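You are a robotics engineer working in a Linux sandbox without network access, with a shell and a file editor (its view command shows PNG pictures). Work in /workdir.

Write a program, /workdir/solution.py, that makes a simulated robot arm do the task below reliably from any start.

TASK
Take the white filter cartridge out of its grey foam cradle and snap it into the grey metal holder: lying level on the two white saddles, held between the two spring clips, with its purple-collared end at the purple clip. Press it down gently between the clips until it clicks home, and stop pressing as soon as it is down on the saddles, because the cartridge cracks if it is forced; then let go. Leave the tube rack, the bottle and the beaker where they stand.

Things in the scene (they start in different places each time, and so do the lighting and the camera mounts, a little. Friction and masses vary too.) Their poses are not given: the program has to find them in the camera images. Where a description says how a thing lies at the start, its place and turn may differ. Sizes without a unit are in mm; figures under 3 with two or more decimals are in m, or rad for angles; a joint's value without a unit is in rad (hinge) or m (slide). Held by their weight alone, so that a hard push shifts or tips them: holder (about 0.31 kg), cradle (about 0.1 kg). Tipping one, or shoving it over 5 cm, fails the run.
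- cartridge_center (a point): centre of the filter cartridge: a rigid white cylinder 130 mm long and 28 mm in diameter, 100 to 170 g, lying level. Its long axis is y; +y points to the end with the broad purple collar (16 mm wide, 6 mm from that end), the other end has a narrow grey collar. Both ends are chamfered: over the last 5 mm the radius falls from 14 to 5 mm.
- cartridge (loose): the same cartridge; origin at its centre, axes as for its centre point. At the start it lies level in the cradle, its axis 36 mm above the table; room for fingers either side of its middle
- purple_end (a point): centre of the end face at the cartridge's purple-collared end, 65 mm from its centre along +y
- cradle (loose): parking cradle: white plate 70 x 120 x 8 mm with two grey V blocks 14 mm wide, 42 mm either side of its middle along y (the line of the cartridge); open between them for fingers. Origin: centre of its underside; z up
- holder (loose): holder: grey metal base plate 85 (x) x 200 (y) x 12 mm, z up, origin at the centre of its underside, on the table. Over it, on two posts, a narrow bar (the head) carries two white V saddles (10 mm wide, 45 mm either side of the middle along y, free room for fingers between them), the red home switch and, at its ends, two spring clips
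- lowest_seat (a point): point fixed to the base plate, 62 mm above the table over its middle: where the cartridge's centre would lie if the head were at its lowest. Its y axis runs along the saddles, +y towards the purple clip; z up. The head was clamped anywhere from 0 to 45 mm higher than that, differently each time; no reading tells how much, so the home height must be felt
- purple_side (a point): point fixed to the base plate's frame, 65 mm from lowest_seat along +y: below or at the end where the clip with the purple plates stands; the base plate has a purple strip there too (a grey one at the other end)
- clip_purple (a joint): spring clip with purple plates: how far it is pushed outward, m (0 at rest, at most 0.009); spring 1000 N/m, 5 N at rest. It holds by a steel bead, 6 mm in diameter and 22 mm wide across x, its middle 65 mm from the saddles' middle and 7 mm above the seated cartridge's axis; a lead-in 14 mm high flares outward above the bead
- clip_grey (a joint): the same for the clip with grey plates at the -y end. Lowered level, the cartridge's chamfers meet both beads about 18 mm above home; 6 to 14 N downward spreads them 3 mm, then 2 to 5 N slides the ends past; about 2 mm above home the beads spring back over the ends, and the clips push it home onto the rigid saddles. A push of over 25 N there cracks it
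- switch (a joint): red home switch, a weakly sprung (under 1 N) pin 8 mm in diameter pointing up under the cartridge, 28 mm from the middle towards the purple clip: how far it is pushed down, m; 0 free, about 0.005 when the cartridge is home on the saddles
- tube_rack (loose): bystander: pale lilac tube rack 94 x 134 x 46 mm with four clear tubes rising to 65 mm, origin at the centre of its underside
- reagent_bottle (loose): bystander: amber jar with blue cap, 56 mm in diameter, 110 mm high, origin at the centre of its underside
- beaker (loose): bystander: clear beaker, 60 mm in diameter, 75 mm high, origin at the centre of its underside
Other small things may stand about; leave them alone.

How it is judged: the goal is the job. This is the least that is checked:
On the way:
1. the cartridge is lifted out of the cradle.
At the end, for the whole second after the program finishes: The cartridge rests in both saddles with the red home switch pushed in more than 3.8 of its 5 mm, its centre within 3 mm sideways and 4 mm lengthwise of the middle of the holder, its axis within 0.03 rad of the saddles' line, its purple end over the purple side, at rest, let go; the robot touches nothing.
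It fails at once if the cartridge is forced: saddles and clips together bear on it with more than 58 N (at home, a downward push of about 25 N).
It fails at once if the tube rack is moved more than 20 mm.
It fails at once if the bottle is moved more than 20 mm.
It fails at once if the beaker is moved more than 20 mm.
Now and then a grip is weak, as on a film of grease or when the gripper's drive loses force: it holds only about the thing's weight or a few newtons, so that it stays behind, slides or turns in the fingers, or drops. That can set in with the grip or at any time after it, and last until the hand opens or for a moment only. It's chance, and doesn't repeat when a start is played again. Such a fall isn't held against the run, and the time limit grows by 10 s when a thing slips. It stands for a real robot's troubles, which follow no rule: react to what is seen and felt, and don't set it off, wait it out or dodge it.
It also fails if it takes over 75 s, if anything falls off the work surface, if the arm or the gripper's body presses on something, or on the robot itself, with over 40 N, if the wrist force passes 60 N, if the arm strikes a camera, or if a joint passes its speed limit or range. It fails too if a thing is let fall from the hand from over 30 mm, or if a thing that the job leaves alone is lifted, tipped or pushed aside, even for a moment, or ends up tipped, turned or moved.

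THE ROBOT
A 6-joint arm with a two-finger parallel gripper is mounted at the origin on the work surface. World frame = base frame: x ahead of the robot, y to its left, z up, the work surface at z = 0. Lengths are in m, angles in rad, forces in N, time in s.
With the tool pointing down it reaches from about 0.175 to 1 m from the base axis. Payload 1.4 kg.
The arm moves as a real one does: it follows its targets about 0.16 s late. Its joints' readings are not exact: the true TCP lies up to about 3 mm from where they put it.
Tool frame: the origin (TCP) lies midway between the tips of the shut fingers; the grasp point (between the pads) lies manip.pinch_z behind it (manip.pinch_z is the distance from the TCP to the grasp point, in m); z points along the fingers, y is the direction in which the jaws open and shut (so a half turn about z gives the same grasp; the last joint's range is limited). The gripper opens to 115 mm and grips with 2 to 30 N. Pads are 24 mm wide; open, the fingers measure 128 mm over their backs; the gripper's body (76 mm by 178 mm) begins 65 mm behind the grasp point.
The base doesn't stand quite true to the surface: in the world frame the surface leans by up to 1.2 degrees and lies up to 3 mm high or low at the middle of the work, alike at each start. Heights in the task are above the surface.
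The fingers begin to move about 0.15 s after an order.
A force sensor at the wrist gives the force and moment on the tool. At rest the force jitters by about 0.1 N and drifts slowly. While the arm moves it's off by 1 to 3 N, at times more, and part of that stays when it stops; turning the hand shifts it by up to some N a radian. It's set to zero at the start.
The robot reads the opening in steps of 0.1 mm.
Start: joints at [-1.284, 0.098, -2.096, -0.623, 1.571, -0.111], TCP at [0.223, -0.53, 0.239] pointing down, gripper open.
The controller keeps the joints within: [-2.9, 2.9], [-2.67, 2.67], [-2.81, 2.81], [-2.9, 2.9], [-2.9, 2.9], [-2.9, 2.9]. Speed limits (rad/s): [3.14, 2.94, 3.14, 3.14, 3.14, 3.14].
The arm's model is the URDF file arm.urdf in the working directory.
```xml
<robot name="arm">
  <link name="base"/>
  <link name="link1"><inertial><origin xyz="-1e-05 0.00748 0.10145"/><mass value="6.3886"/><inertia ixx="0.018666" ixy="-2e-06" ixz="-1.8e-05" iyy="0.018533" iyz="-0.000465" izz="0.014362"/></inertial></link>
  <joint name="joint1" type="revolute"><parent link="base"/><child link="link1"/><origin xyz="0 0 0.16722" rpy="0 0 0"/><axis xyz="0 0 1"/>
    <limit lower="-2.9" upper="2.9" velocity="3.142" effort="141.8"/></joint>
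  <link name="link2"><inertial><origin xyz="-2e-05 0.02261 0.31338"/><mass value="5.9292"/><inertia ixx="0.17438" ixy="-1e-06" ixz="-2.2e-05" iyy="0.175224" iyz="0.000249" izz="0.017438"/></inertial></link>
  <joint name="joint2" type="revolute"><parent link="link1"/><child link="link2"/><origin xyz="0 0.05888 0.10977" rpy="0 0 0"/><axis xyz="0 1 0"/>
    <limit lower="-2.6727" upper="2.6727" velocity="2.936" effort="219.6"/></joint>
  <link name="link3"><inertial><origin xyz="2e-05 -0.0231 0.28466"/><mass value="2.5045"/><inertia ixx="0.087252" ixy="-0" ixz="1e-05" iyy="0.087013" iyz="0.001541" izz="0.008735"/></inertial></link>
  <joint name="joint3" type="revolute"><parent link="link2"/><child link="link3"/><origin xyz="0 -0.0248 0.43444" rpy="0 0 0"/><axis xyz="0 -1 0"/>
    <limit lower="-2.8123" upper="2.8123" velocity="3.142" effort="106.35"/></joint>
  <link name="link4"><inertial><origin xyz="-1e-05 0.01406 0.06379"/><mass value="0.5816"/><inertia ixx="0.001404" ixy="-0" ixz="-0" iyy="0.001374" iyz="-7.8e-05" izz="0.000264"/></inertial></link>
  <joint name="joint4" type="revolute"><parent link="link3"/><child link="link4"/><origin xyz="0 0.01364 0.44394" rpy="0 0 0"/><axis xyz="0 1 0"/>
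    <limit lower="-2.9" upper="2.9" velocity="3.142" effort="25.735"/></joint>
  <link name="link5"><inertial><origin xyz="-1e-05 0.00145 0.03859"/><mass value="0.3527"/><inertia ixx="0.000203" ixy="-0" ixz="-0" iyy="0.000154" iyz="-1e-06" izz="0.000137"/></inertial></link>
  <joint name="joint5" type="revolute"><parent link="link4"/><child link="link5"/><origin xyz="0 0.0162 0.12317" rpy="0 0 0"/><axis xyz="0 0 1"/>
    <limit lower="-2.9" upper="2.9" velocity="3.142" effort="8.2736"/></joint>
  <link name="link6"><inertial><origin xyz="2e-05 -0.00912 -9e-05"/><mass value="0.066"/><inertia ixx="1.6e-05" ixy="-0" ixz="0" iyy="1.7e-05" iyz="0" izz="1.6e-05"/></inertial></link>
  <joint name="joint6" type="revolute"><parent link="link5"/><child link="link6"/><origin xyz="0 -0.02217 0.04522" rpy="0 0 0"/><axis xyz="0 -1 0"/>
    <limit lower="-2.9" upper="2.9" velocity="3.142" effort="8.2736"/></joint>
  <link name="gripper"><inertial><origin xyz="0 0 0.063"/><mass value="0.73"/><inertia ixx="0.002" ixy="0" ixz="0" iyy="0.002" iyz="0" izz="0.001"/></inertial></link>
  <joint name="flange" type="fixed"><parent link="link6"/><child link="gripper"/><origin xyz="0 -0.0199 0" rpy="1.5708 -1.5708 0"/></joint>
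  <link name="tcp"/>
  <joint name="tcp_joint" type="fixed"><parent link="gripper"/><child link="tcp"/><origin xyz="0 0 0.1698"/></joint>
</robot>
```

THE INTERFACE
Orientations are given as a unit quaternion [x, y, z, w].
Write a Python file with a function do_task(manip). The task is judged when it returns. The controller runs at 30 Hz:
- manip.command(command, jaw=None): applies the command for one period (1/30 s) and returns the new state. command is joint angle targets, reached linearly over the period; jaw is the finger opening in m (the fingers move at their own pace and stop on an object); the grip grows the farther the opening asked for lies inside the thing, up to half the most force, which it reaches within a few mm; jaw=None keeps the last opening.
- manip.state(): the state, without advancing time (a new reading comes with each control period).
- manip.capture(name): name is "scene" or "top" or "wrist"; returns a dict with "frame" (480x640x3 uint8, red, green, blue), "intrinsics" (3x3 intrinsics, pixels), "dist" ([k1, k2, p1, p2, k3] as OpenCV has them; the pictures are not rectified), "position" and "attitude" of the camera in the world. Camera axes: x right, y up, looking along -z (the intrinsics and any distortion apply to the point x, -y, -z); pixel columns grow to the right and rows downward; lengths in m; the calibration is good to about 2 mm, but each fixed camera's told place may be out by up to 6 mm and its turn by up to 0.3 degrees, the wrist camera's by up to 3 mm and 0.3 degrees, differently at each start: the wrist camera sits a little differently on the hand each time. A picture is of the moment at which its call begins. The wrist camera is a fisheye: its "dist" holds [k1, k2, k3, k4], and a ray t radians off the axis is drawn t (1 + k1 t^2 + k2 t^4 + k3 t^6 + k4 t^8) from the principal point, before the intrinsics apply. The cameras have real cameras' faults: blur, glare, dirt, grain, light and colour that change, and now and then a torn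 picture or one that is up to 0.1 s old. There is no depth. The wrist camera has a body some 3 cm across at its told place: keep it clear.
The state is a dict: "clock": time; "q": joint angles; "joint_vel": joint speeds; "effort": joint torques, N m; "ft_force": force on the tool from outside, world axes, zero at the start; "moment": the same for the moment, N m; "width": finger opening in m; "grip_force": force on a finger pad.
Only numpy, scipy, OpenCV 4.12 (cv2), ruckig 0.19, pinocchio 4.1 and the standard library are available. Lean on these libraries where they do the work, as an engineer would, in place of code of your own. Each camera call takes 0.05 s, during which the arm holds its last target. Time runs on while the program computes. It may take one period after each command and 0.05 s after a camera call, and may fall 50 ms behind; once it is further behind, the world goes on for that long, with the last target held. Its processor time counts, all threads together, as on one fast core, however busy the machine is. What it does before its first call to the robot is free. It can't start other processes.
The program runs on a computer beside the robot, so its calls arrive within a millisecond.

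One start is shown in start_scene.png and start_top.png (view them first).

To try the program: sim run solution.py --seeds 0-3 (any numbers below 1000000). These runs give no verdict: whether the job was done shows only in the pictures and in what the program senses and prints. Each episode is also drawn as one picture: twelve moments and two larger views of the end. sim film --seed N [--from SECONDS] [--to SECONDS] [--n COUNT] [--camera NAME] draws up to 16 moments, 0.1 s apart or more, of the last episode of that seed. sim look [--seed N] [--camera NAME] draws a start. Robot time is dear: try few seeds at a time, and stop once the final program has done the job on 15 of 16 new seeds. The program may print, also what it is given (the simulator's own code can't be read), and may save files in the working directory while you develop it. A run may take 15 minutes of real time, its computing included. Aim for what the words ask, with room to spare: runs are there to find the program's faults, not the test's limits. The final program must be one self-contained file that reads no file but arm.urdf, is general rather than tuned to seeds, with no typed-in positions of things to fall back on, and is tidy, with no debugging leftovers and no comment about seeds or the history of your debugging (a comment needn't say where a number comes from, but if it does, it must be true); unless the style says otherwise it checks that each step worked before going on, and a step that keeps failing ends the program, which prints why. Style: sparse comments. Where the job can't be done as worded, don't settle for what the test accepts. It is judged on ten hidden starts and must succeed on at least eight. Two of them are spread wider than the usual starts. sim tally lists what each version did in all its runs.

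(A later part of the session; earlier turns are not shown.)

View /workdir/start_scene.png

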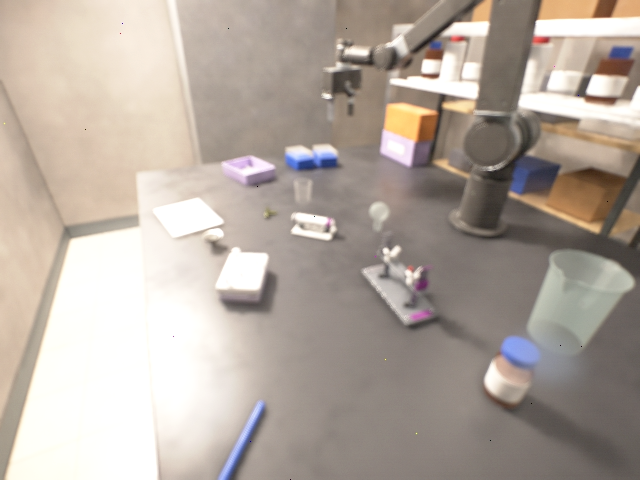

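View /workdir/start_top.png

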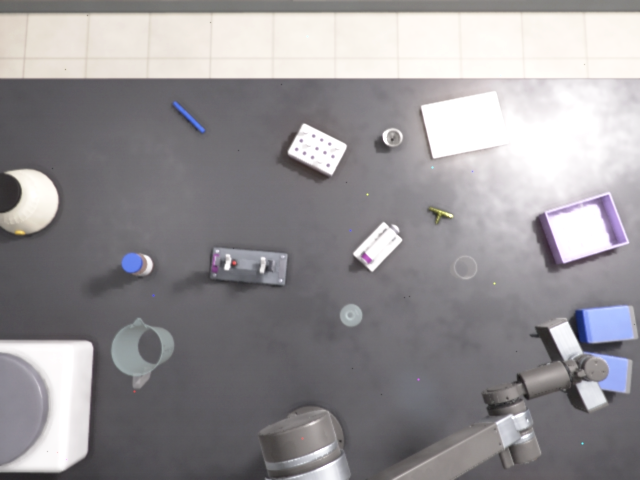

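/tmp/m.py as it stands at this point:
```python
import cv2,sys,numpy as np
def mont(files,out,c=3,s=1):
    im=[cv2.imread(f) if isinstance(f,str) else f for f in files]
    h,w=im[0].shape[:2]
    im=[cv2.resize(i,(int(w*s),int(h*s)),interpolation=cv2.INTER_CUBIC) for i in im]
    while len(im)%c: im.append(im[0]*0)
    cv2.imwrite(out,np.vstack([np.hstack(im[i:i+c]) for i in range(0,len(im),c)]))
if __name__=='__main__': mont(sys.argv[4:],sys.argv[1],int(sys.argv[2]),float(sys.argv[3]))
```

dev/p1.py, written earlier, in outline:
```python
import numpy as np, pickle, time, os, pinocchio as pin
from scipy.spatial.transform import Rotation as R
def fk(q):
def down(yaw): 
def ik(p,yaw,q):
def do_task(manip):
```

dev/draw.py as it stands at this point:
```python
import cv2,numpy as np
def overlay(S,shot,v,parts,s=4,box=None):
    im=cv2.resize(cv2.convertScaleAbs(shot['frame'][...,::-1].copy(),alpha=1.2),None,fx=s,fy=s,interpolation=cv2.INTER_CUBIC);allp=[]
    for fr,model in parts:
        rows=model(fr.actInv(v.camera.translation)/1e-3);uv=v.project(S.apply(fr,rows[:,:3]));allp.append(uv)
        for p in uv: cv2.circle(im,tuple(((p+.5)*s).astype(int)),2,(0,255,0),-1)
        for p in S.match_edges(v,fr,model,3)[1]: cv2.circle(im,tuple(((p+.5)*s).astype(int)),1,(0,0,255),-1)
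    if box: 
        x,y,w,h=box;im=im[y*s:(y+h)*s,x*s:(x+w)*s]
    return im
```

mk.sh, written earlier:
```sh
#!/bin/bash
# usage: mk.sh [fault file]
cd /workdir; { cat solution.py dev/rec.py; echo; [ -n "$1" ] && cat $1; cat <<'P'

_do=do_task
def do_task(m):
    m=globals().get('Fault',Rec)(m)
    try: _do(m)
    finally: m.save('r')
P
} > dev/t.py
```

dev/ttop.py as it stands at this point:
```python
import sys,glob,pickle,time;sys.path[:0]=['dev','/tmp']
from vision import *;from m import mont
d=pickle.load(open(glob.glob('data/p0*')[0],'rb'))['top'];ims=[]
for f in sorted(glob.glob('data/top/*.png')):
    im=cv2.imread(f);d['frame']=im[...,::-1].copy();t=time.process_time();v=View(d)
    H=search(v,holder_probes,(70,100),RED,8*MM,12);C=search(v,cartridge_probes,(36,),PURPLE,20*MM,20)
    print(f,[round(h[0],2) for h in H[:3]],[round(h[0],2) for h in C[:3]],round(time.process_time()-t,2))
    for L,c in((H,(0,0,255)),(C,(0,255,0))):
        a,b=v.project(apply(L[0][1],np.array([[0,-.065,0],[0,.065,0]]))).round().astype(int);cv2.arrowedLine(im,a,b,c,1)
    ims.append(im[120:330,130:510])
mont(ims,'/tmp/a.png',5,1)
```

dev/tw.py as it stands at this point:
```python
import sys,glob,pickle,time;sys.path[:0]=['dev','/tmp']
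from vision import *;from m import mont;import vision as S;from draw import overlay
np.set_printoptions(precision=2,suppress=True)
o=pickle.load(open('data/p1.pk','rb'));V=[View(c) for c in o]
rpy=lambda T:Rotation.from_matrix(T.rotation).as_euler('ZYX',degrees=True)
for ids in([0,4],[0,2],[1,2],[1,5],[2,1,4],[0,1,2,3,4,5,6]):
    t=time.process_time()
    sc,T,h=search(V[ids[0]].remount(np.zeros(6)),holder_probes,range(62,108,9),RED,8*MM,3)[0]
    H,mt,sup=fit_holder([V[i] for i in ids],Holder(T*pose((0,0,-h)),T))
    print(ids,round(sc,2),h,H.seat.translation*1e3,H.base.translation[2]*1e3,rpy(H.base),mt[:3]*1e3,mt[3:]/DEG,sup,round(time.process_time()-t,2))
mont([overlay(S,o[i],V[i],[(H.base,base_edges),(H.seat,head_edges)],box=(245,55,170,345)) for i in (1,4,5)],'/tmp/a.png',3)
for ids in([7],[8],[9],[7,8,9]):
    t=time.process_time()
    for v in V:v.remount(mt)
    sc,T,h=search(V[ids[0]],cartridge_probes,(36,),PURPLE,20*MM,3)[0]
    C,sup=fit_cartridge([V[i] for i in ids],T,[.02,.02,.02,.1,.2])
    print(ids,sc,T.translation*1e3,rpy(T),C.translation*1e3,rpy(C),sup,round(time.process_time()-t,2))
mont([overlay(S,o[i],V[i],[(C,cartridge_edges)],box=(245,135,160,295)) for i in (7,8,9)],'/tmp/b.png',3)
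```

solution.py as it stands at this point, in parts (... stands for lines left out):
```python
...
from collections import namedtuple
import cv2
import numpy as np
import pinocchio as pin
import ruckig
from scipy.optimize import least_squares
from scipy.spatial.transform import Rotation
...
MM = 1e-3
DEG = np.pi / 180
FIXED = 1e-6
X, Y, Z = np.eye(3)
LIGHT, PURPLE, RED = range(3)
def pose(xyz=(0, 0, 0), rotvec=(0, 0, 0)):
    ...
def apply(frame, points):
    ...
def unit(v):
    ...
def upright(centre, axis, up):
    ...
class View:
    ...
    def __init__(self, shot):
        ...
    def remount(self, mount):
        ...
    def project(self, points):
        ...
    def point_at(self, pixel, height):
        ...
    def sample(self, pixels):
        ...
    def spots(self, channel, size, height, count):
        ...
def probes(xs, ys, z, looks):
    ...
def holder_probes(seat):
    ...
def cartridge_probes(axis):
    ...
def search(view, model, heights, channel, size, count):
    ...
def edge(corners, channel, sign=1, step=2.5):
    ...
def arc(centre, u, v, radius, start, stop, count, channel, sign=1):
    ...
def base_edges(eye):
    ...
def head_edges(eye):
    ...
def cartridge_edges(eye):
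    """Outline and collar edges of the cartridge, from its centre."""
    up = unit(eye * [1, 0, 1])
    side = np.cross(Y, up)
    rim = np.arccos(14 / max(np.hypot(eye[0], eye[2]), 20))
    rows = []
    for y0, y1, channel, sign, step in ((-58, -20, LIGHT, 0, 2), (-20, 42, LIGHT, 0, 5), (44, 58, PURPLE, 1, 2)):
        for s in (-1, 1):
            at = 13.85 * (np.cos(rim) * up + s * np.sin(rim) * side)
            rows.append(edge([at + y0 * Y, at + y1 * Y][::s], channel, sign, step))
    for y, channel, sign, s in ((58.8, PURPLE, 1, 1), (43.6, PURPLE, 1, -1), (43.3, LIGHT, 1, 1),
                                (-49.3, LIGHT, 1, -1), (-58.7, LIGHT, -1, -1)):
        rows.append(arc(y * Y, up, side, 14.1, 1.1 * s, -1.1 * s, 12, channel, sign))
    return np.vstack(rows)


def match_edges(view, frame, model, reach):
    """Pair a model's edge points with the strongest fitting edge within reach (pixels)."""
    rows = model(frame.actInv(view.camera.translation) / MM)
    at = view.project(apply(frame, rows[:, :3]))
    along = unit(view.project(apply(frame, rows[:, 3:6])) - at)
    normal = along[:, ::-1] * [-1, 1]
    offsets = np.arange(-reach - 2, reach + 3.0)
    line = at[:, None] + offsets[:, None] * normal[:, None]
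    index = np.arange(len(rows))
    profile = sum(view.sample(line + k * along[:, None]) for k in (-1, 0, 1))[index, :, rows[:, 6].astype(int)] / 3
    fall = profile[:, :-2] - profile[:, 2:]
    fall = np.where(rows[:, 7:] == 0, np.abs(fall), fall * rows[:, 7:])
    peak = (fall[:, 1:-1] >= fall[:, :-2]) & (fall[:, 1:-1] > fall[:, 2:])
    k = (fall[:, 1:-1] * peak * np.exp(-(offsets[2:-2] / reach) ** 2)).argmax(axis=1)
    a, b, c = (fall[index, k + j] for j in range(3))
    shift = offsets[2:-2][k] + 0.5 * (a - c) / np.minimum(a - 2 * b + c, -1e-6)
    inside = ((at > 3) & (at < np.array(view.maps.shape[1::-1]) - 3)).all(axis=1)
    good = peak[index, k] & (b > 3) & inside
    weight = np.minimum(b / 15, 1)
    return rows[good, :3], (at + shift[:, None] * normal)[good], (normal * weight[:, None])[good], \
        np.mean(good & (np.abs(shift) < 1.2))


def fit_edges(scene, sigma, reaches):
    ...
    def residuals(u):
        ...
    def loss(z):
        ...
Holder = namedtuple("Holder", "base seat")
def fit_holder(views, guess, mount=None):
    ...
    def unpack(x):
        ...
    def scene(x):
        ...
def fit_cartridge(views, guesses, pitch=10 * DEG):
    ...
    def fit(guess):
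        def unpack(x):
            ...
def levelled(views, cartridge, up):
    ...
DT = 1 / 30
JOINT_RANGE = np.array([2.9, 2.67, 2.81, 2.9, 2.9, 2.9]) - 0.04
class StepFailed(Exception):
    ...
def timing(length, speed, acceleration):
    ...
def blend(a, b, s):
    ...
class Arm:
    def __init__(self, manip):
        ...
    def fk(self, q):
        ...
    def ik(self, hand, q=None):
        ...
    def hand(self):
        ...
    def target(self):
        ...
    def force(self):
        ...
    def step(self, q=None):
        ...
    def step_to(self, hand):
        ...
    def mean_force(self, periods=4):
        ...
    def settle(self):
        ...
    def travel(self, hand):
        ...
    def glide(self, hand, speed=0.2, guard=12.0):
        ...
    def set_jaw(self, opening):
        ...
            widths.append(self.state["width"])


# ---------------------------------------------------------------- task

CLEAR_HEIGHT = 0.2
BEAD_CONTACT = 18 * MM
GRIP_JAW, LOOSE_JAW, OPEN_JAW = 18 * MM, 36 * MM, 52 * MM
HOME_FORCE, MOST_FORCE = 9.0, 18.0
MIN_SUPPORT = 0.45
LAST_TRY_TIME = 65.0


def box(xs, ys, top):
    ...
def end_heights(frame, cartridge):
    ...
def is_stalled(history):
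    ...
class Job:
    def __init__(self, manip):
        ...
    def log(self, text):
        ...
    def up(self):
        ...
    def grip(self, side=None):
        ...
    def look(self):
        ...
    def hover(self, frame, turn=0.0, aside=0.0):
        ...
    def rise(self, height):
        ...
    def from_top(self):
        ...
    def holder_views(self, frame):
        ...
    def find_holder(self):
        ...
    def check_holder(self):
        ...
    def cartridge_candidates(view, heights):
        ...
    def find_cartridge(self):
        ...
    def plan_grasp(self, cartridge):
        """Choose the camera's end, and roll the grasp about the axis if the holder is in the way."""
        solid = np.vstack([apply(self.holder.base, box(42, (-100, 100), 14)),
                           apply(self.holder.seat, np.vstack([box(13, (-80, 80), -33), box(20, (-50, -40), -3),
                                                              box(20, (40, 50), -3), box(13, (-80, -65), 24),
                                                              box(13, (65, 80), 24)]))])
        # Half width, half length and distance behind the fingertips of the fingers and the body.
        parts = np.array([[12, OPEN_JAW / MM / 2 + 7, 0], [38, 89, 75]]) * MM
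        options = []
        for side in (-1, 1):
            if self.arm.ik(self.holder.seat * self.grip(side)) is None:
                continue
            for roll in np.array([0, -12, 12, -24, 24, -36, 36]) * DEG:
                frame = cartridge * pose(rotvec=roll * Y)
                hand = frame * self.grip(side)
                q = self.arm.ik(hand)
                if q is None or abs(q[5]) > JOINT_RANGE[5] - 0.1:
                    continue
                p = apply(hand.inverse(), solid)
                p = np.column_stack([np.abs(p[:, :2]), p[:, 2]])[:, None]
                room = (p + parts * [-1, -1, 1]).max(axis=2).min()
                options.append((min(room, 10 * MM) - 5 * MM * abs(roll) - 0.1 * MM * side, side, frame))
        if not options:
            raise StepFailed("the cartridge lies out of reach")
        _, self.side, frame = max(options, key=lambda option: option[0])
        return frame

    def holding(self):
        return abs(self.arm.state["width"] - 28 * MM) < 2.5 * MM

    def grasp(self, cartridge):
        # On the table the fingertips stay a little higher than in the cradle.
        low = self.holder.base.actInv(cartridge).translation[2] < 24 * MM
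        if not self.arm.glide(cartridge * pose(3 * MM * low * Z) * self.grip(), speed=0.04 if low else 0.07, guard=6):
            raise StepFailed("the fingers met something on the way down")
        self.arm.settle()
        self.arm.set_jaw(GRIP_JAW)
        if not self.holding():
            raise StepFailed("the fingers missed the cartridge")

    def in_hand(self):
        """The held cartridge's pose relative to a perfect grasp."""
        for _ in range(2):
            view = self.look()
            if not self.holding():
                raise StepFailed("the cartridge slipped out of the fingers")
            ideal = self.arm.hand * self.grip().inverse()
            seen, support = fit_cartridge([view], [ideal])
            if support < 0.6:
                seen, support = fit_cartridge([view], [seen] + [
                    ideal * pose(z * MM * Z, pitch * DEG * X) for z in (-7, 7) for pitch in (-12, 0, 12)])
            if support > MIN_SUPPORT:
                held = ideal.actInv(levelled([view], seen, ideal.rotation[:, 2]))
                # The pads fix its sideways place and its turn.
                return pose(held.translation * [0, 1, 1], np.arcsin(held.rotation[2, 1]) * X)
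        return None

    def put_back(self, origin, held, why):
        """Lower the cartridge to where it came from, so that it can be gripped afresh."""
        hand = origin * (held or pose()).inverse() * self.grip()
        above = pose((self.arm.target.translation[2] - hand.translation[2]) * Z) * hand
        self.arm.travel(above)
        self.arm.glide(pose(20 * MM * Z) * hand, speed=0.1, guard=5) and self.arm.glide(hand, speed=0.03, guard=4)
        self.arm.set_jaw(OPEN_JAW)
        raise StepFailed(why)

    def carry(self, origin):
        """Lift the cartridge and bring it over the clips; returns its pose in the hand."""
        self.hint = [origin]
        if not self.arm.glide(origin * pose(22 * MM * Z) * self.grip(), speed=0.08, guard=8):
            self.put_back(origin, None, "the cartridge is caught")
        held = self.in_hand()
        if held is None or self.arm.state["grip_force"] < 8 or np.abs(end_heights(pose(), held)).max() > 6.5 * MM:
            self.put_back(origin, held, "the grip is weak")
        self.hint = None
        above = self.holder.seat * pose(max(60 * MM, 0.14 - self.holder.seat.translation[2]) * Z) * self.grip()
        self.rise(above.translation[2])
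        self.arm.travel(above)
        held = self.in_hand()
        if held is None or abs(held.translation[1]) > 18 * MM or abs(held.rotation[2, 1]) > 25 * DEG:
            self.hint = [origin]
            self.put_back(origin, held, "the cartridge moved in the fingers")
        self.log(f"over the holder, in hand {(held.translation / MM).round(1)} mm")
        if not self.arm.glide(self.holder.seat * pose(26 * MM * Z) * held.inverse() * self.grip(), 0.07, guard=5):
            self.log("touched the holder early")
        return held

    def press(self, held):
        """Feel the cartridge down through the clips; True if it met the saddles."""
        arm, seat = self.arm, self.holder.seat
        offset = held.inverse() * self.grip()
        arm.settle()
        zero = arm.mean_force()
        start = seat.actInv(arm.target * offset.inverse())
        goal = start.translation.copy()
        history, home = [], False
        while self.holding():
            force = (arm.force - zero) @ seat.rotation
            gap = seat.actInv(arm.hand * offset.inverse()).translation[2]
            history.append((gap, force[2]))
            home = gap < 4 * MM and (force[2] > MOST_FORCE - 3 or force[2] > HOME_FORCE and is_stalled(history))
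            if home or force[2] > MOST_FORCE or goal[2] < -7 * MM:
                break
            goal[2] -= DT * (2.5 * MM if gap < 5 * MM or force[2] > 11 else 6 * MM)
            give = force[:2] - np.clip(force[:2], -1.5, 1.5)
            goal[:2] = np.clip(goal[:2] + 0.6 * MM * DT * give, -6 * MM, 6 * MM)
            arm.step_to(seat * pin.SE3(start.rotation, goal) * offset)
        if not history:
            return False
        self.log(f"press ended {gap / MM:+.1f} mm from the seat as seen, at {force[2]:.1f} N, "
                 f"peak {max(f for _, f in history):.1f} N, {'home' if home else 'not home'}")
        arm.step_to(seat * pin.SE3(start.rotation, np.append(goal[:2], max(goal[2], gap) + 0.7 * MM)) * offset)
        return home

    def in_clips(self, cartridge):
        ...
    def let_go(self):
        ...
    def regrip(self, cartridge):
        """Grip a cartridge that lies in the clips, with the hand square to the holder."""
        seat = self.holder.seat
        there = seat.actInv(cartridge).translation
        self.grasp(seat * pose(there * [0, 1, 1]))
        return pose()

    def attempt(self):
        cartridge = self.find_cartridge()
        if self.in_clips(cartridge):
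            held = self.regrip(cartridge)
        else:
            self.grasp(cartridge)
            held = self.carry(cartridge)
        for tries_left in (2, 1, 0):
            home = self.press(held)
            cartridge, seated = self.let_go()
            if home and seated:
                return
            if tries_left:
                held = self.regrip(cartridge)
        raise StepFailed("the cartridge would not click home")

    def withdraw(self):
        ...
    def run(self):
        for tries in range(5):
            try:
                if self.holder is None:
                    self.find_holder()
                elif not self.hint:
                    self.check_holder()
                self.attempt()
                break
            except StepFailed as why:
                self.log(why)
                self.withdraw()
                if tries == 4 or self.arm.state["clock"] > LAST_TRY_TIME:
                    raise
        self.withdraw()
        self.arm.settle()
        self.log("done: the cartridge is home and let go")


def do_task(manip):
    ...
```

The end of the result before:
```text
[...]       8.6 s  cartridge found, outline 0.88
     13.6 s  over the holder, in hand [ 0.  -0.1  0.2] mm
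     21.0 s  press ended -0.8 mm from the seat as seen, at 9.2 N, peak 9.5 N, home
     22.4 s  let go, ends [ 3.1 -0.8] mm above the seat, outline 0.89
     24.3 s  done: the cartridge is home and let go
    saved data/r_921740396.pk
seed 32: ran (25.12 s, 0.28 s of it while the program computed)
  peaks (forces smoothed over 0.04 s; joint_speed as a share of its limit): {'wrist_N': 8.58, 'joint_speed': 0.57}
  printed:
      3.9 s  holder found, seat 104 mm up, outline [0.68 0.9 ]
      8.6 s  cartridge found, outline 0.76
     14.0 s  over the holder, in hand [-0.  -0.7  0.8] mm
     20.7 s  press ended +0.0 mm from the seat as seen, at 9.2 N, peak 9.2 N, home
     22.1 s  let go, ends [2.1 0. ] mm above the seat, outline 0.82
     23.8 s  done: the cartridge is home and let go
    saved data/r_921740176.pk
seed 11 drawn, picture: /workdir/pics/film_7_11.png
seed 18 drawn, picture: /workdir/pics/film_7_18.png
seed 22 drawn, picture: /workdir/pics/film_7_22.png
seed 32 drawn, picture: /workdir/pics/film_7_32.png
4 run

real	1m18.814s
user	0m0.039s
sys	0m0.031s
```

```bash
cd /workdir; cat > dev/plot.py <<'E'
import sys,glob,pickle;sys.path[:0]=['.','dev','/tmp']
import numpy as np,cv2
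from m import mont;from p1 import fk
def plot(f):
    l,s=pickle.load(open(f,'rb'));z=np.array([fk(r['q']).translation[2] for r in l])*1e3;F=np.array([r['ft_force'] for r in l]);g=np.array([r['grip_force'] for r in l]);t=np.array([r['clock'] for r in l])
    k=np.nonzero(g>1)[0][-1];i=np.nonzero(g<.1)[0];i=i[i<k][-1];j=np.arange(max(i,k-260),k+10);z0=z[j].min();f0=F[j[:15]].mean(0)
    im=np.full((330,620,3),255,np.uint8)
    for a in range(0,31,2):cv2.line(im,(20+a*20,0),(20+a*20,330),(200 if a%10==0 else 235,)*3)
    for a in range(-5,21,5):cv2.line(im,(0,260-a*12),(620,260-a*12),(200,)*3)
    for c,col in enumerate([(0,0,255),(0,160,0),(255,0,0)]):
        P=np.c_[20+(z[j]-z0)*20,260-(F[j,c]-f0[c])*12].astype(np.int32);cv2.polylines(im,[P],False,col,1,cv2.LINE_AA)
    cv2.putText(im,f[-12:],(300,20),0,.5,0);return im
if __name__=='__main__':mont([plot(f) for f in sys.argv[1:]],'/tmp/a.png',min(3,len(sys.argv)-1))
E
cat > dev/replay.py <<'E'
import sys,pickle;sys.path[:0]=['.','dev','/tmp']
import solution as S;from solution import *;from draw import overlay;from m import mont;from p1 import fk
np.set_printoptions(precision=2,suppress=True,linewidth=170)
def load(f):
    l,s=pickle.load(open(f,'rb'));V=[View(c) for c in s]
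    _,seat,rise=search(V[2],holder_probes,range(62,108,9),RED,8*MM,4)[0]
    H,mt,sup=fit_holder(V[1:3],Holder(seat*pose(-rise*Z),seat))
    for v in V:
        if v.fisheye:v.remount(mt)
    return l,s,V,H,mt
if __name__=='__main__':
    ims=[]
    for f in sys.argv[1:]:
        l,s,V,H,mt=load(f);c,sup=fit_cartridge([V[-1]],[H.seat]);print(mt[:3]*1e3,mt[3:]/DEG,H.seat.actInv(c).translation*1e3,end_heights(H.seat,c)*1e3,sup)
        ims.append(overlay(S,s[-1],V[-1],[(c,cartridge_edges)],box=(265,110,125,345)))
    mont(ims,'/tmp/b.png',len(ims))
E
python3 dev/plot.py data/r_*; python3 dev/replay.py data/r_*
```

View /tmp/a.png

View /tmp/b.png

```text
[1.44 0.64 0.  ] [-0.02  0.04  0.01] [ 0.19 -0.21  1.06] [2.07 0.04] 0.8235294117647058
[ 0.18 -0.21 -0.04] [-0.06  0.03  0.01] [ 0.96 -0.93  1.16] [ 3.13 -0.8 ] 0.8897058823529411
[-0.44 -1.83  0.02] [-0.01 -0.02 -0.  ] [ 1.   -0.01  0.67] [ 2.75 -1.41] 0.9044117647058824
[ 0.36 -1.1  -0.05] [0.01 0.03 0.01] [ 1.09 -0.77  1.52] [ 3.78 -0.74] 0.8676470588235294
```

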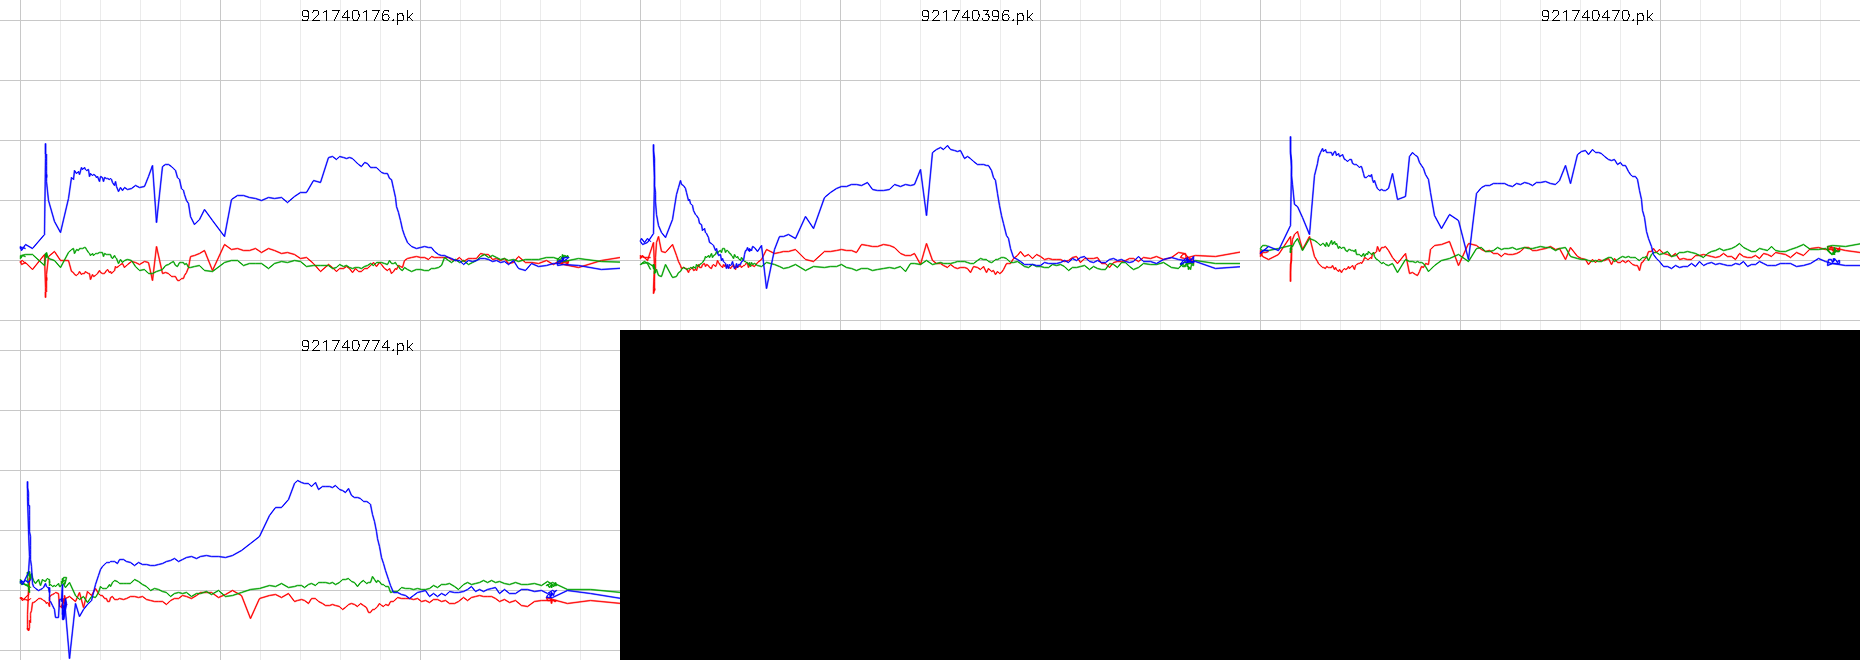

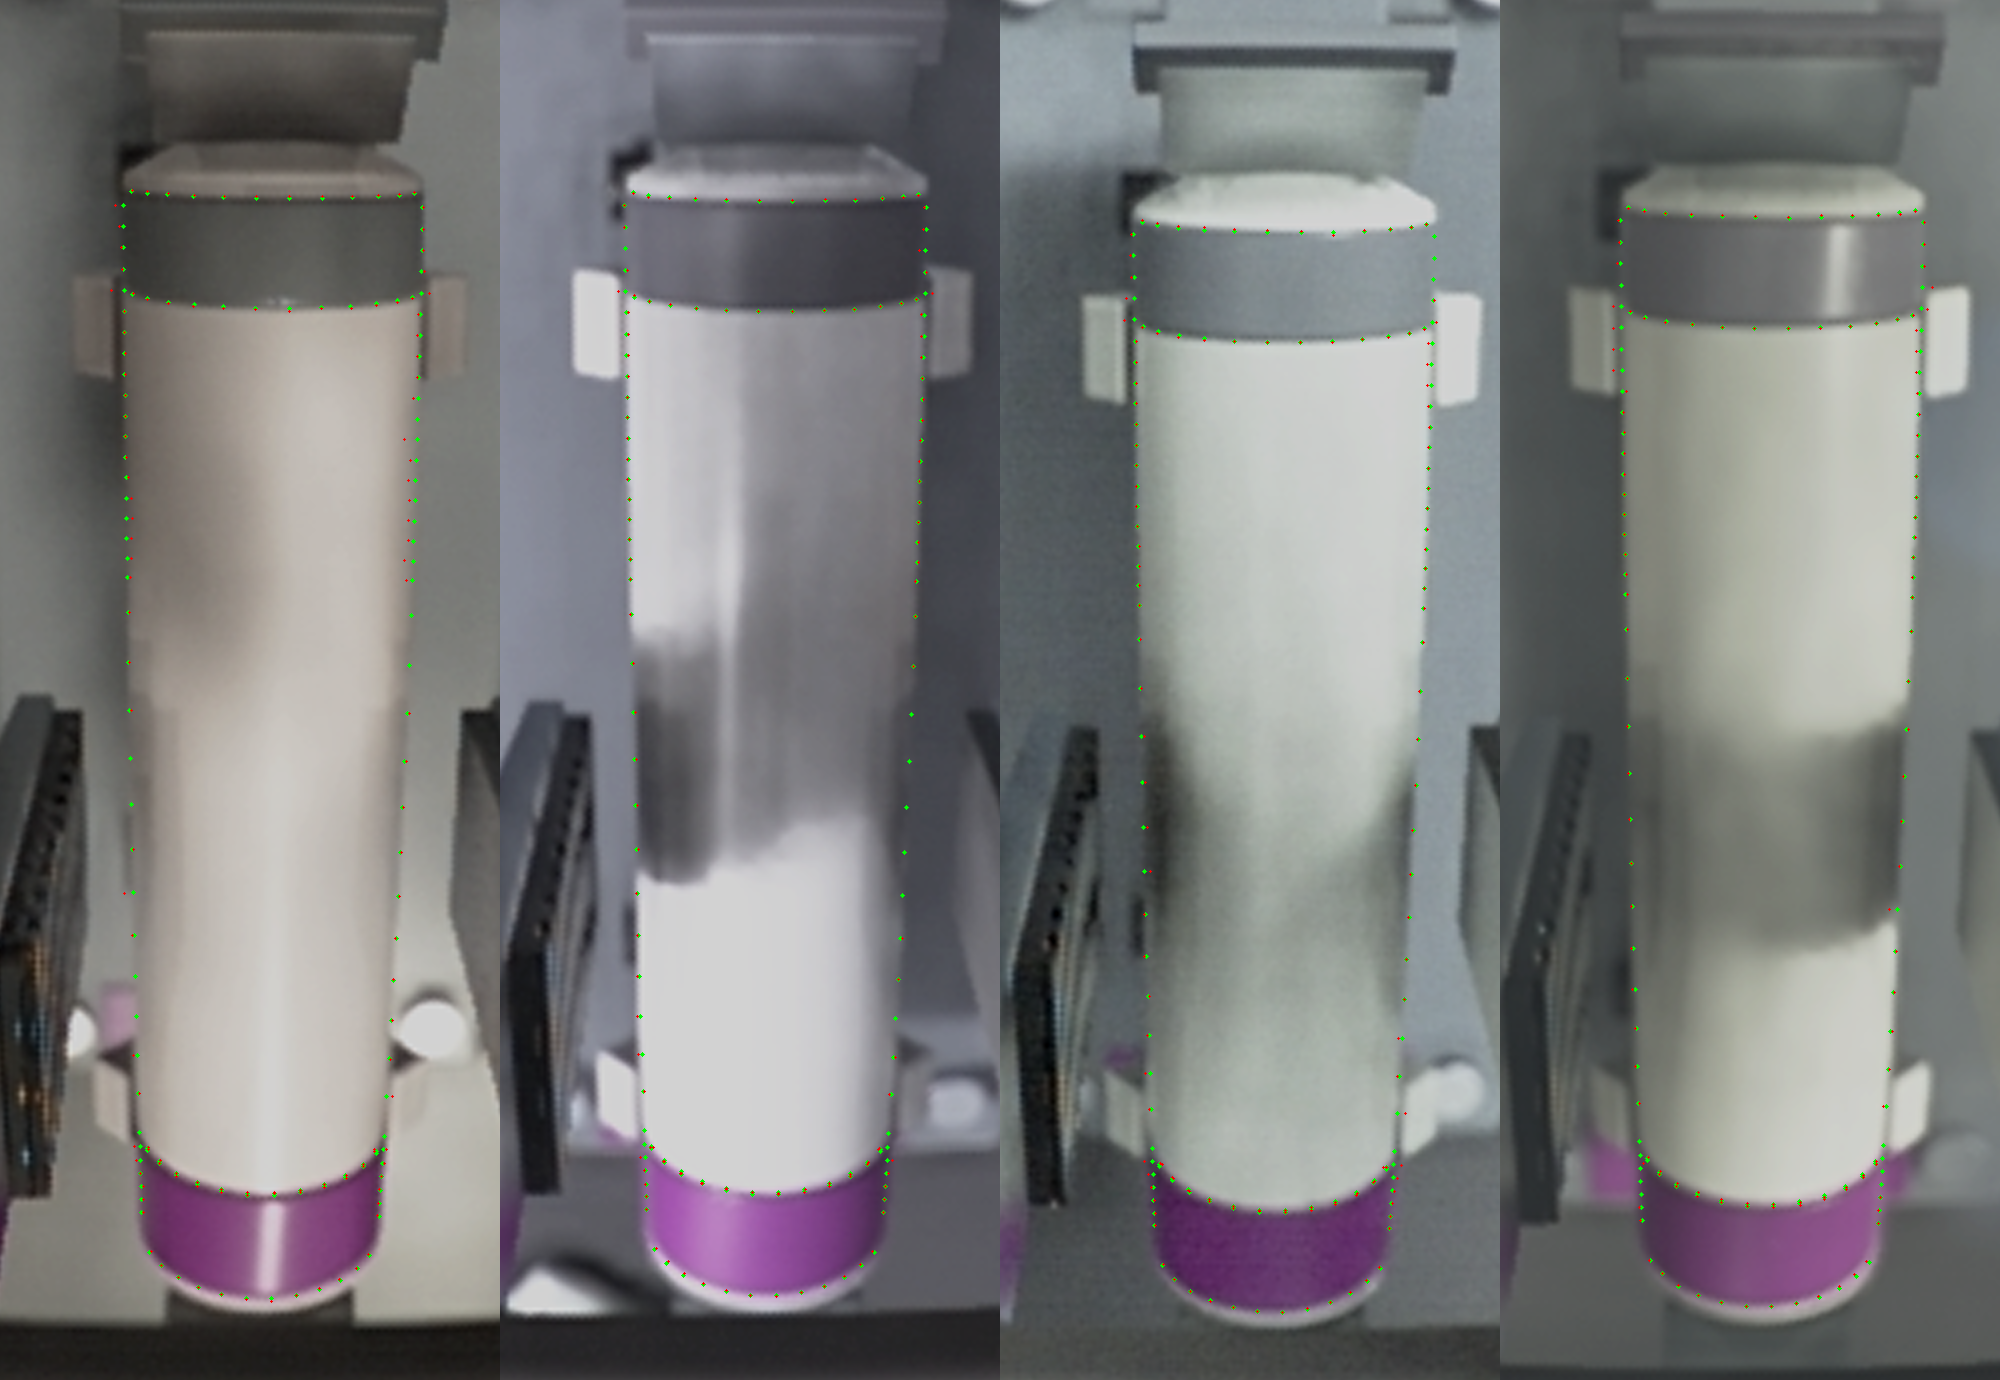

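```bash
cd /workdir; cat > dev/tune.py <<'E'
import sys,glob;sys.path[:0]=['.','dev','/tmp']
from replay import *
D=[load(f) for f in sorted(glob.glob('data/r_*'))]
grip=pin.SE3(np.column_stack([-Y,-X,-Z]),-.0115*Z)
def mk(rg,rb,rp,ys):
  def cartridge_edges(eye):
    up = unit(eye * [1, 0, 1]);side = np.cross(Y, up);rim = np.arccos(14 / max(np.hypot(eye[0], eye[2]), 20));rows = []
    for y0, y1, r,channel, sign, step in ((-58, -51,rg, LIGHT, 0, 1.5), (-37, -10,rb, LIGHT, 0, 2), (-10, 38,rb, LIGHT, 0, 4), (45, 58,rp, PURPLE, 1, 2)):
        for s in (-1, 1):
            at = r * (np.cos(rim) * up + s * np.sin(rim) * side)
            rows.append(edge([at + y0 * Y, at + y1 * Y][::s], channel, sign, step))
    for y,(channel, sign, s) in zip(ys,((PURPLE, 1, 1), (PURPLE, 1, -1), ( LIGHT, 1, 1),( LIGHT, 1, -1), (LIGHT, -1, -1))):
        rows.append(arc(y * Y, up, side, 14.2, 1.1 * s, -1.1 * s, 12, channel, sign))
    return np.vstack(rows)
  return cartridge_edges
for P in [(14.2,14,13.9,(58.8,43.6,43.3,-49.3,-58.7)),(14.3,13.9,13.9,(58.8,43.4,43.1,-49.1,-58.9)),(14.3,14,13.8,(58.8,43.4,43.1,-49.1,-58.9))]:
    S.cartridge_edges=mk(*P);print(P)
    for l,s,V,H,mt in D:
        o=[]
        for i in(-3,-2,-1):
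            ref=H.seat if i==-1 else fk(s[i]['s']['q'])*grip.inverse()
            c,sup=fit_cartridge([V[i]],[ref]);lv=ref.actInv(levelled([V[i]],c,ref.rotation[:,2]));o.append('%s %.2f lv%s'%(end_heights(ref,c)*1e3,sup,lv.translation*1e3))
        print('  ',' | '.join(o))
E
python3 dev/tune.py
```

```text
(14.2, 14, 13.9, (58.8, 43.6, 43.3, -49.3, -58.7))
   [0.25 0.89] 0.74 lv[-0.04 -0.61  0.82] | [1.67 0.25] 0.73 lv[-0.34 -0.65  0.42] | [ 0.45 -0.09] 0.82 lv[ 0.19  0.16 -0.06]
   [0.15 0.12] 0.72 lv[ 0.54 -0.09  0.12] | [ 0.06 -0.2 ] 0.81 lv[ 0.34 -0.04 -0.16] | [ 1.36 -0.95] 0.89 lv[ 0.9  -0.23 -0.74]
   [0.81 0.27] 0.69 lv[ 0.65 -0.44  0.35] | [ 1.38 -0.46] 0.81 lv[ 0.61 -0.71  0.07] | [ 0.96 -1.63] 0.93 lv[ 0.92  0.83 -1.52]
   [-0.85  0.58] 0.62 lv[ 0.18 -0.36  0.51] | [-1.41 -2.73] 0.85 lv[-0.04 -0.35 -2.52] | [ 1.77 -0.93] 0.94 lv[ 1.03  0.05 -0.64]
(14.3, 13.9, 13.9, (58.8, 43.4, 43.1, -49.1, -58.9))
   [-1.04  1.24] 0.71 lv[ 0.   -0.6   0.98] | [-0.11  0.62] 0.70 lv[-0.35 -0.6   0.55] | [-0.34  0.11] 0.85 lv[0.22 0.16 0.08]
   [-1.64  0.54] 0.74 lv[ 0.53 -0.1   0.28] | [-0.15  0.07] 0.78 lv[ 0.35 -0.04  0.04] | [ 1.77 -0.76] 0.88 lv[ 0.91 -0.23 -0.52]
   [0.38 0.53] 0.72 lv[ 0.67 -0.4   0.51] | [ 2.1 -0.2] 0.85 lv[ 0.6  -0.45  0.05] | [ 1.48 -1.41] 0.92 lv[ 0.93  0.78 -1.22]
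   [-1.72  1.02] 0.63 lv[ 0.1  -0.48  0.78] | [-1.3  -2.47] 0.84 lv[-0.04 -0.3  -2.34] | [ 2.12 -0.69] 0.94 lv[ 1.03  0.05 -0.38]
(14.3, 14, 13.8, (58.8, 43.4, 43.1, -49.1, -58.9))
   [-1.28  1.27] 0.73 lv[-0.06 -0.6   0.99] | [-0.42  0.65] 0.70 lv[-0.33 -0.6   0.53] | [-0.8   0.13] 0.84 lv[0.2  0.16 0.06]
   [-2.17  0.56] 0.73 lv[ 0.55 -0.09  0.24] | [-1.11  0.12] 0.77 lv[ 0.35 -0.02 -0.04] | [ 0.35 -0.72] 0.88 lv[ 0.91 -0.21 -0.59]
   [-0.35  0.53] 0.71 lv[ 0.64 -0.39  0.44] | [ 1.   -0.17] 0.83 lv[ 0.61 -0.43 -0.02] | [ 0.32 -1.44] 0.93 lv[ 0.93  0.8  -1.29]
   [-1.91  1.06] 0.65 lv[ 0.22 -0.5   0.84] | [-2.42 -2.42] 0.84 lv[-0.03 -0.28 -2.42] | [ 0.75 -0.67] 0.94 lv[ 1.02  0.07 -0.48]
```

```bash
cd /workdir; python3 - <<'E'
s=open('solution.py').read()
def rep(a,b):
    global s
    assert s.count(a)==1,a
    s=s.replace(a,b)
def between(a,b,new):
    global s
    i=s.index(a);s=s[:i]+new+s[s.index(b,i):]
between("    for y0, y1, channel, sign, step in","def match_edges",'''    for y0, y1, radius, channel, sign, step in ((-58, -51, 14.25, LIGHT, 0, 1.5), (-37, -10, 14, LIGHT, 0, 2),
                                                (-10, 38, 14, LIGHT, 0, 4), (45, 58, 13.8, PURPLE, 1, 2)):
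        for s in (-1, 1):
            at = radius * (np.cos(rim) * up + s * np.sin(rim) * side)
            rows.append(edge([at + y0 * Y, at + y1 * Y][::s], channel, sign, step))
    for y, channel, sign, s in ((58.8, PURPLE, 1, 1), (43.4, PURPLE, 1, -1), (43.1, LIGHT, 1, 1),
                                (-49.1, LIGHT, 1, -1), (-58.9, LIGHT, -1, -1)):
        rows.append(arc(y * Y, up, side, 14.2, 1.1 * s, -1.1 * s, 12, channel, sign))
    return np.vstack(rows)


''')
rep("36 * MM, 52 * MM","36 * MM, 42 * MM")
rep("np.array([0, -12, 12, -24, 24, -36, 36])","np.array([0, -10, 10, -18, 18])")
between("    def grasp(self","    def in_hand",'''    def grasp(self, cartridge):
        """Grip it as deep as the surface beneath allows; returns its expected pose in the hand."""
        arm = self.arm
        if not arm.glide(cartridge * pose(12 * MM * Z) * self.grip(), speed=0.06, guard=5):
            raise StepFailed("the fingers met something on the way down")
        if not arm.glide(cartridge * self.grip(), speed=0.015, guard=3):
            arm.glide(arm.hand * pose(-1.5 * MM * Z))
        arm.settle()
        arm.set_jaw(GRIP_JAW)
        if not self.holding():
            raise StepFailed("the fingers missed the cartridge")
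        return pose((arm.hand * self.grip().inverse()).actInv(cartridge).translation * Z)

''')
rep('''    def carry(self, origin):
        """Lift the cartridge and bring it over the clips; returns its pose in the hand."""
        self.hint = [origin]
        if not self.arm.glide(origin * pose(22 * MM * Z) * self.grip(), speed=0.08, guard=8):
            self.put_back(origin, None, "the cartridge is caught")
        held = self.in_hand()
        if held is None or self.arm.state["grip_force"] < 8 or np.abs(end_heights(pose(), held)).max() > 6.5 * MM:
            self.put_back(origin, held, "the grip is weak")
''','''    def carry(self, origin):
        """Pick the cartridge up and bring it over the clips; returns its pose in the hand."""
        gripped = self.grasp(origin)
        self.hint = [origin]
        if not self.arm.glide(self.arm.target * pose(-22 * MM * Z), speed=0.08, guard=8):
            self.put_back(origin, gripped, "the cartridge is caught")
        held = self.in_hand()
        if held is None or self.arm.state["grip_force"] < 8 or np.abs(end_heights(gripped, held)).max() > 4 * MM:
            self.put_back(origin, held or gripped, "the grip is weak")
''')
rep('self.put_back(origin, held, "the cartridge moved','self.put_back(origin, held or gripped, "the cartridge moved')
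rep("(held or pose()).inverse()","held.inverse()")
rep('''        self.grasp(seat * pose(there * [0, 1, 1]))
        return pose()
''','''        return self.grasp(seat * pose(there * [0, 1, 1]))
''')
rep('''        if self.in_clips(cartridge):
            held = self.regrip(cartridge)
        else:
            self.grasp(cartridge)
            held = self.carry(cartridge)
''','''        held = self.regrip(cartridge) if self.in_clips(cartridge) else self.carry(cartridge)
''')
rep('''                self.log(why)
''','''                self.log(why)
                if self.holding():
                    raise
''')
open('solution.py','w').write(s)
E
cat > dev/f_all.py <<'E'
class Fault(Rec):
    # kind chosen from the start's first picture, so that seeds get different faults
    KINDS=KINDS_
    t0=None;over=False;kind=None
    def capture(s,n):
        c=Rec.capture(s,n)
        if s.kind is None: s.kind=s.KINDS[int(abs(c['position'][0])*1e6)%len(s.KINDS)];print('FAULT',s.kind)
        return c
    def command(s,q,jaw=None):
        t=s.m.state()['clock']
        if s.t0 is None and jaw==GRIP_JAW:s.t0=t
        if s.t0 is not None and jaw!=GRIP_JAW:s.over=True
        if s.t0 is not None and not s.over:
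            a,b,w=s.kind
            if a<=t-s.t0<b:jaw=w
        return Rec.command(s,q,jaw)
E
run(){ sed "s/KINDS_/$1/" dev/f_all.py > /tmp/f.py; dev/mk.sh /tmp/f.py; cp dev/t.py dev/t_$2.py; sim run dev/t_$2.py --seeds $2; }
run "[(3.7,4.3,.031)]" 40; run "[(7.0,99,.02765)]" 41; run "[(0,99,.0279)]" 42
```

```text
seed 40: ran (38.23 s, 0.69 s of it while the program computed)
  peaks (forces smoothed over 0.04 s; joint_speed as a share of its limit): {'wrist_N': 12.32, 'joint_speed': 0.57}
  printed:
    FAULT (3.7, 4.3, 0.031)
      3.8 s  holder found, seat 80 mm up, outline [0.75 0.95]
      8.4 s  cartridge found, outline 0.58
     14.6 s  the cartridge slipped out of the fingers
     28.2 s  cartridge found, outline 0.84
     33.7 s  press ended +0.2 mm from the seat as seen, at 9.8 N, peak 9.8 N, home
     35.1 s  let go, ends [-1.7  0.1] mm above the seat, outline 0.81
     36.9 s  done: the cartridge is home and let go
    saved data/r_921765874.pk
seed 40 drawn, picture: /workdir/pics/film_8_40.png
1 run
seed 41: ran (27.09 s, 0.24 s of it while the program computed)
  peaks (forces smoothed over 0.04 s; joint_speed as a share of its limit): {'wrist_N': 10.65, 'joint_speed': 0.57}
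  printed:
    FAULT (7.0, 99, 0.02765)
      4.3 s  holder found, seat 77 mm up, outline [0.77 0.96]
      9.1 s  cartridge found, outline 0.68
     15.5 s  over the holder, in hand [ 0.  -0.8  0.7] mm
     22.7 s  press ended -1.7 mm from the seat as seen, at 9.0 N, peak 12.1 N, home
     24.1 s  let go, ends [-1.5 -1. ] mm above the seat, outline 0.91
     25.8 s  done: the cartridge is home and let go
    saved data/r_921772873.pk
seed 41 drawn, picture: /workdir/pics/film_9_41.png
1 run
seed 42: ran (38.49 s, 0.38 s of it while the program computed)
  peaks (forces smoothed over 0.04 s; joint_speed as a share of its limit): {'wrist_N': 8.22, 'joint_speed': 0.57}
  printed:
    FAULT (0, 99, 0.0279)
      4.2 s  holder found, seat 70 mm up, outline [0.75 0.84]
      9.1 s  cartridge found, outline 0.62
     14.6 s  the grip is weak
     20.4 s  cartridge found, outline 0.69
     26.7 s  over the holder, in hand [ 0.  -0.2  0.8] mm
     34.1 s  press ended -0.5 mm from the seat as seen, at 9.5 N, peak 9.5 N, home
     35.4 s  let go, ends [-0.1 -0.5] mm above the seat, outline 0.87
     37.2 s  done: the cartridge is home and let go
    saved data/r_921782766.pk
seed 42 drawn, picture: /workdir/pics/film_10_42.png
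1 run
```

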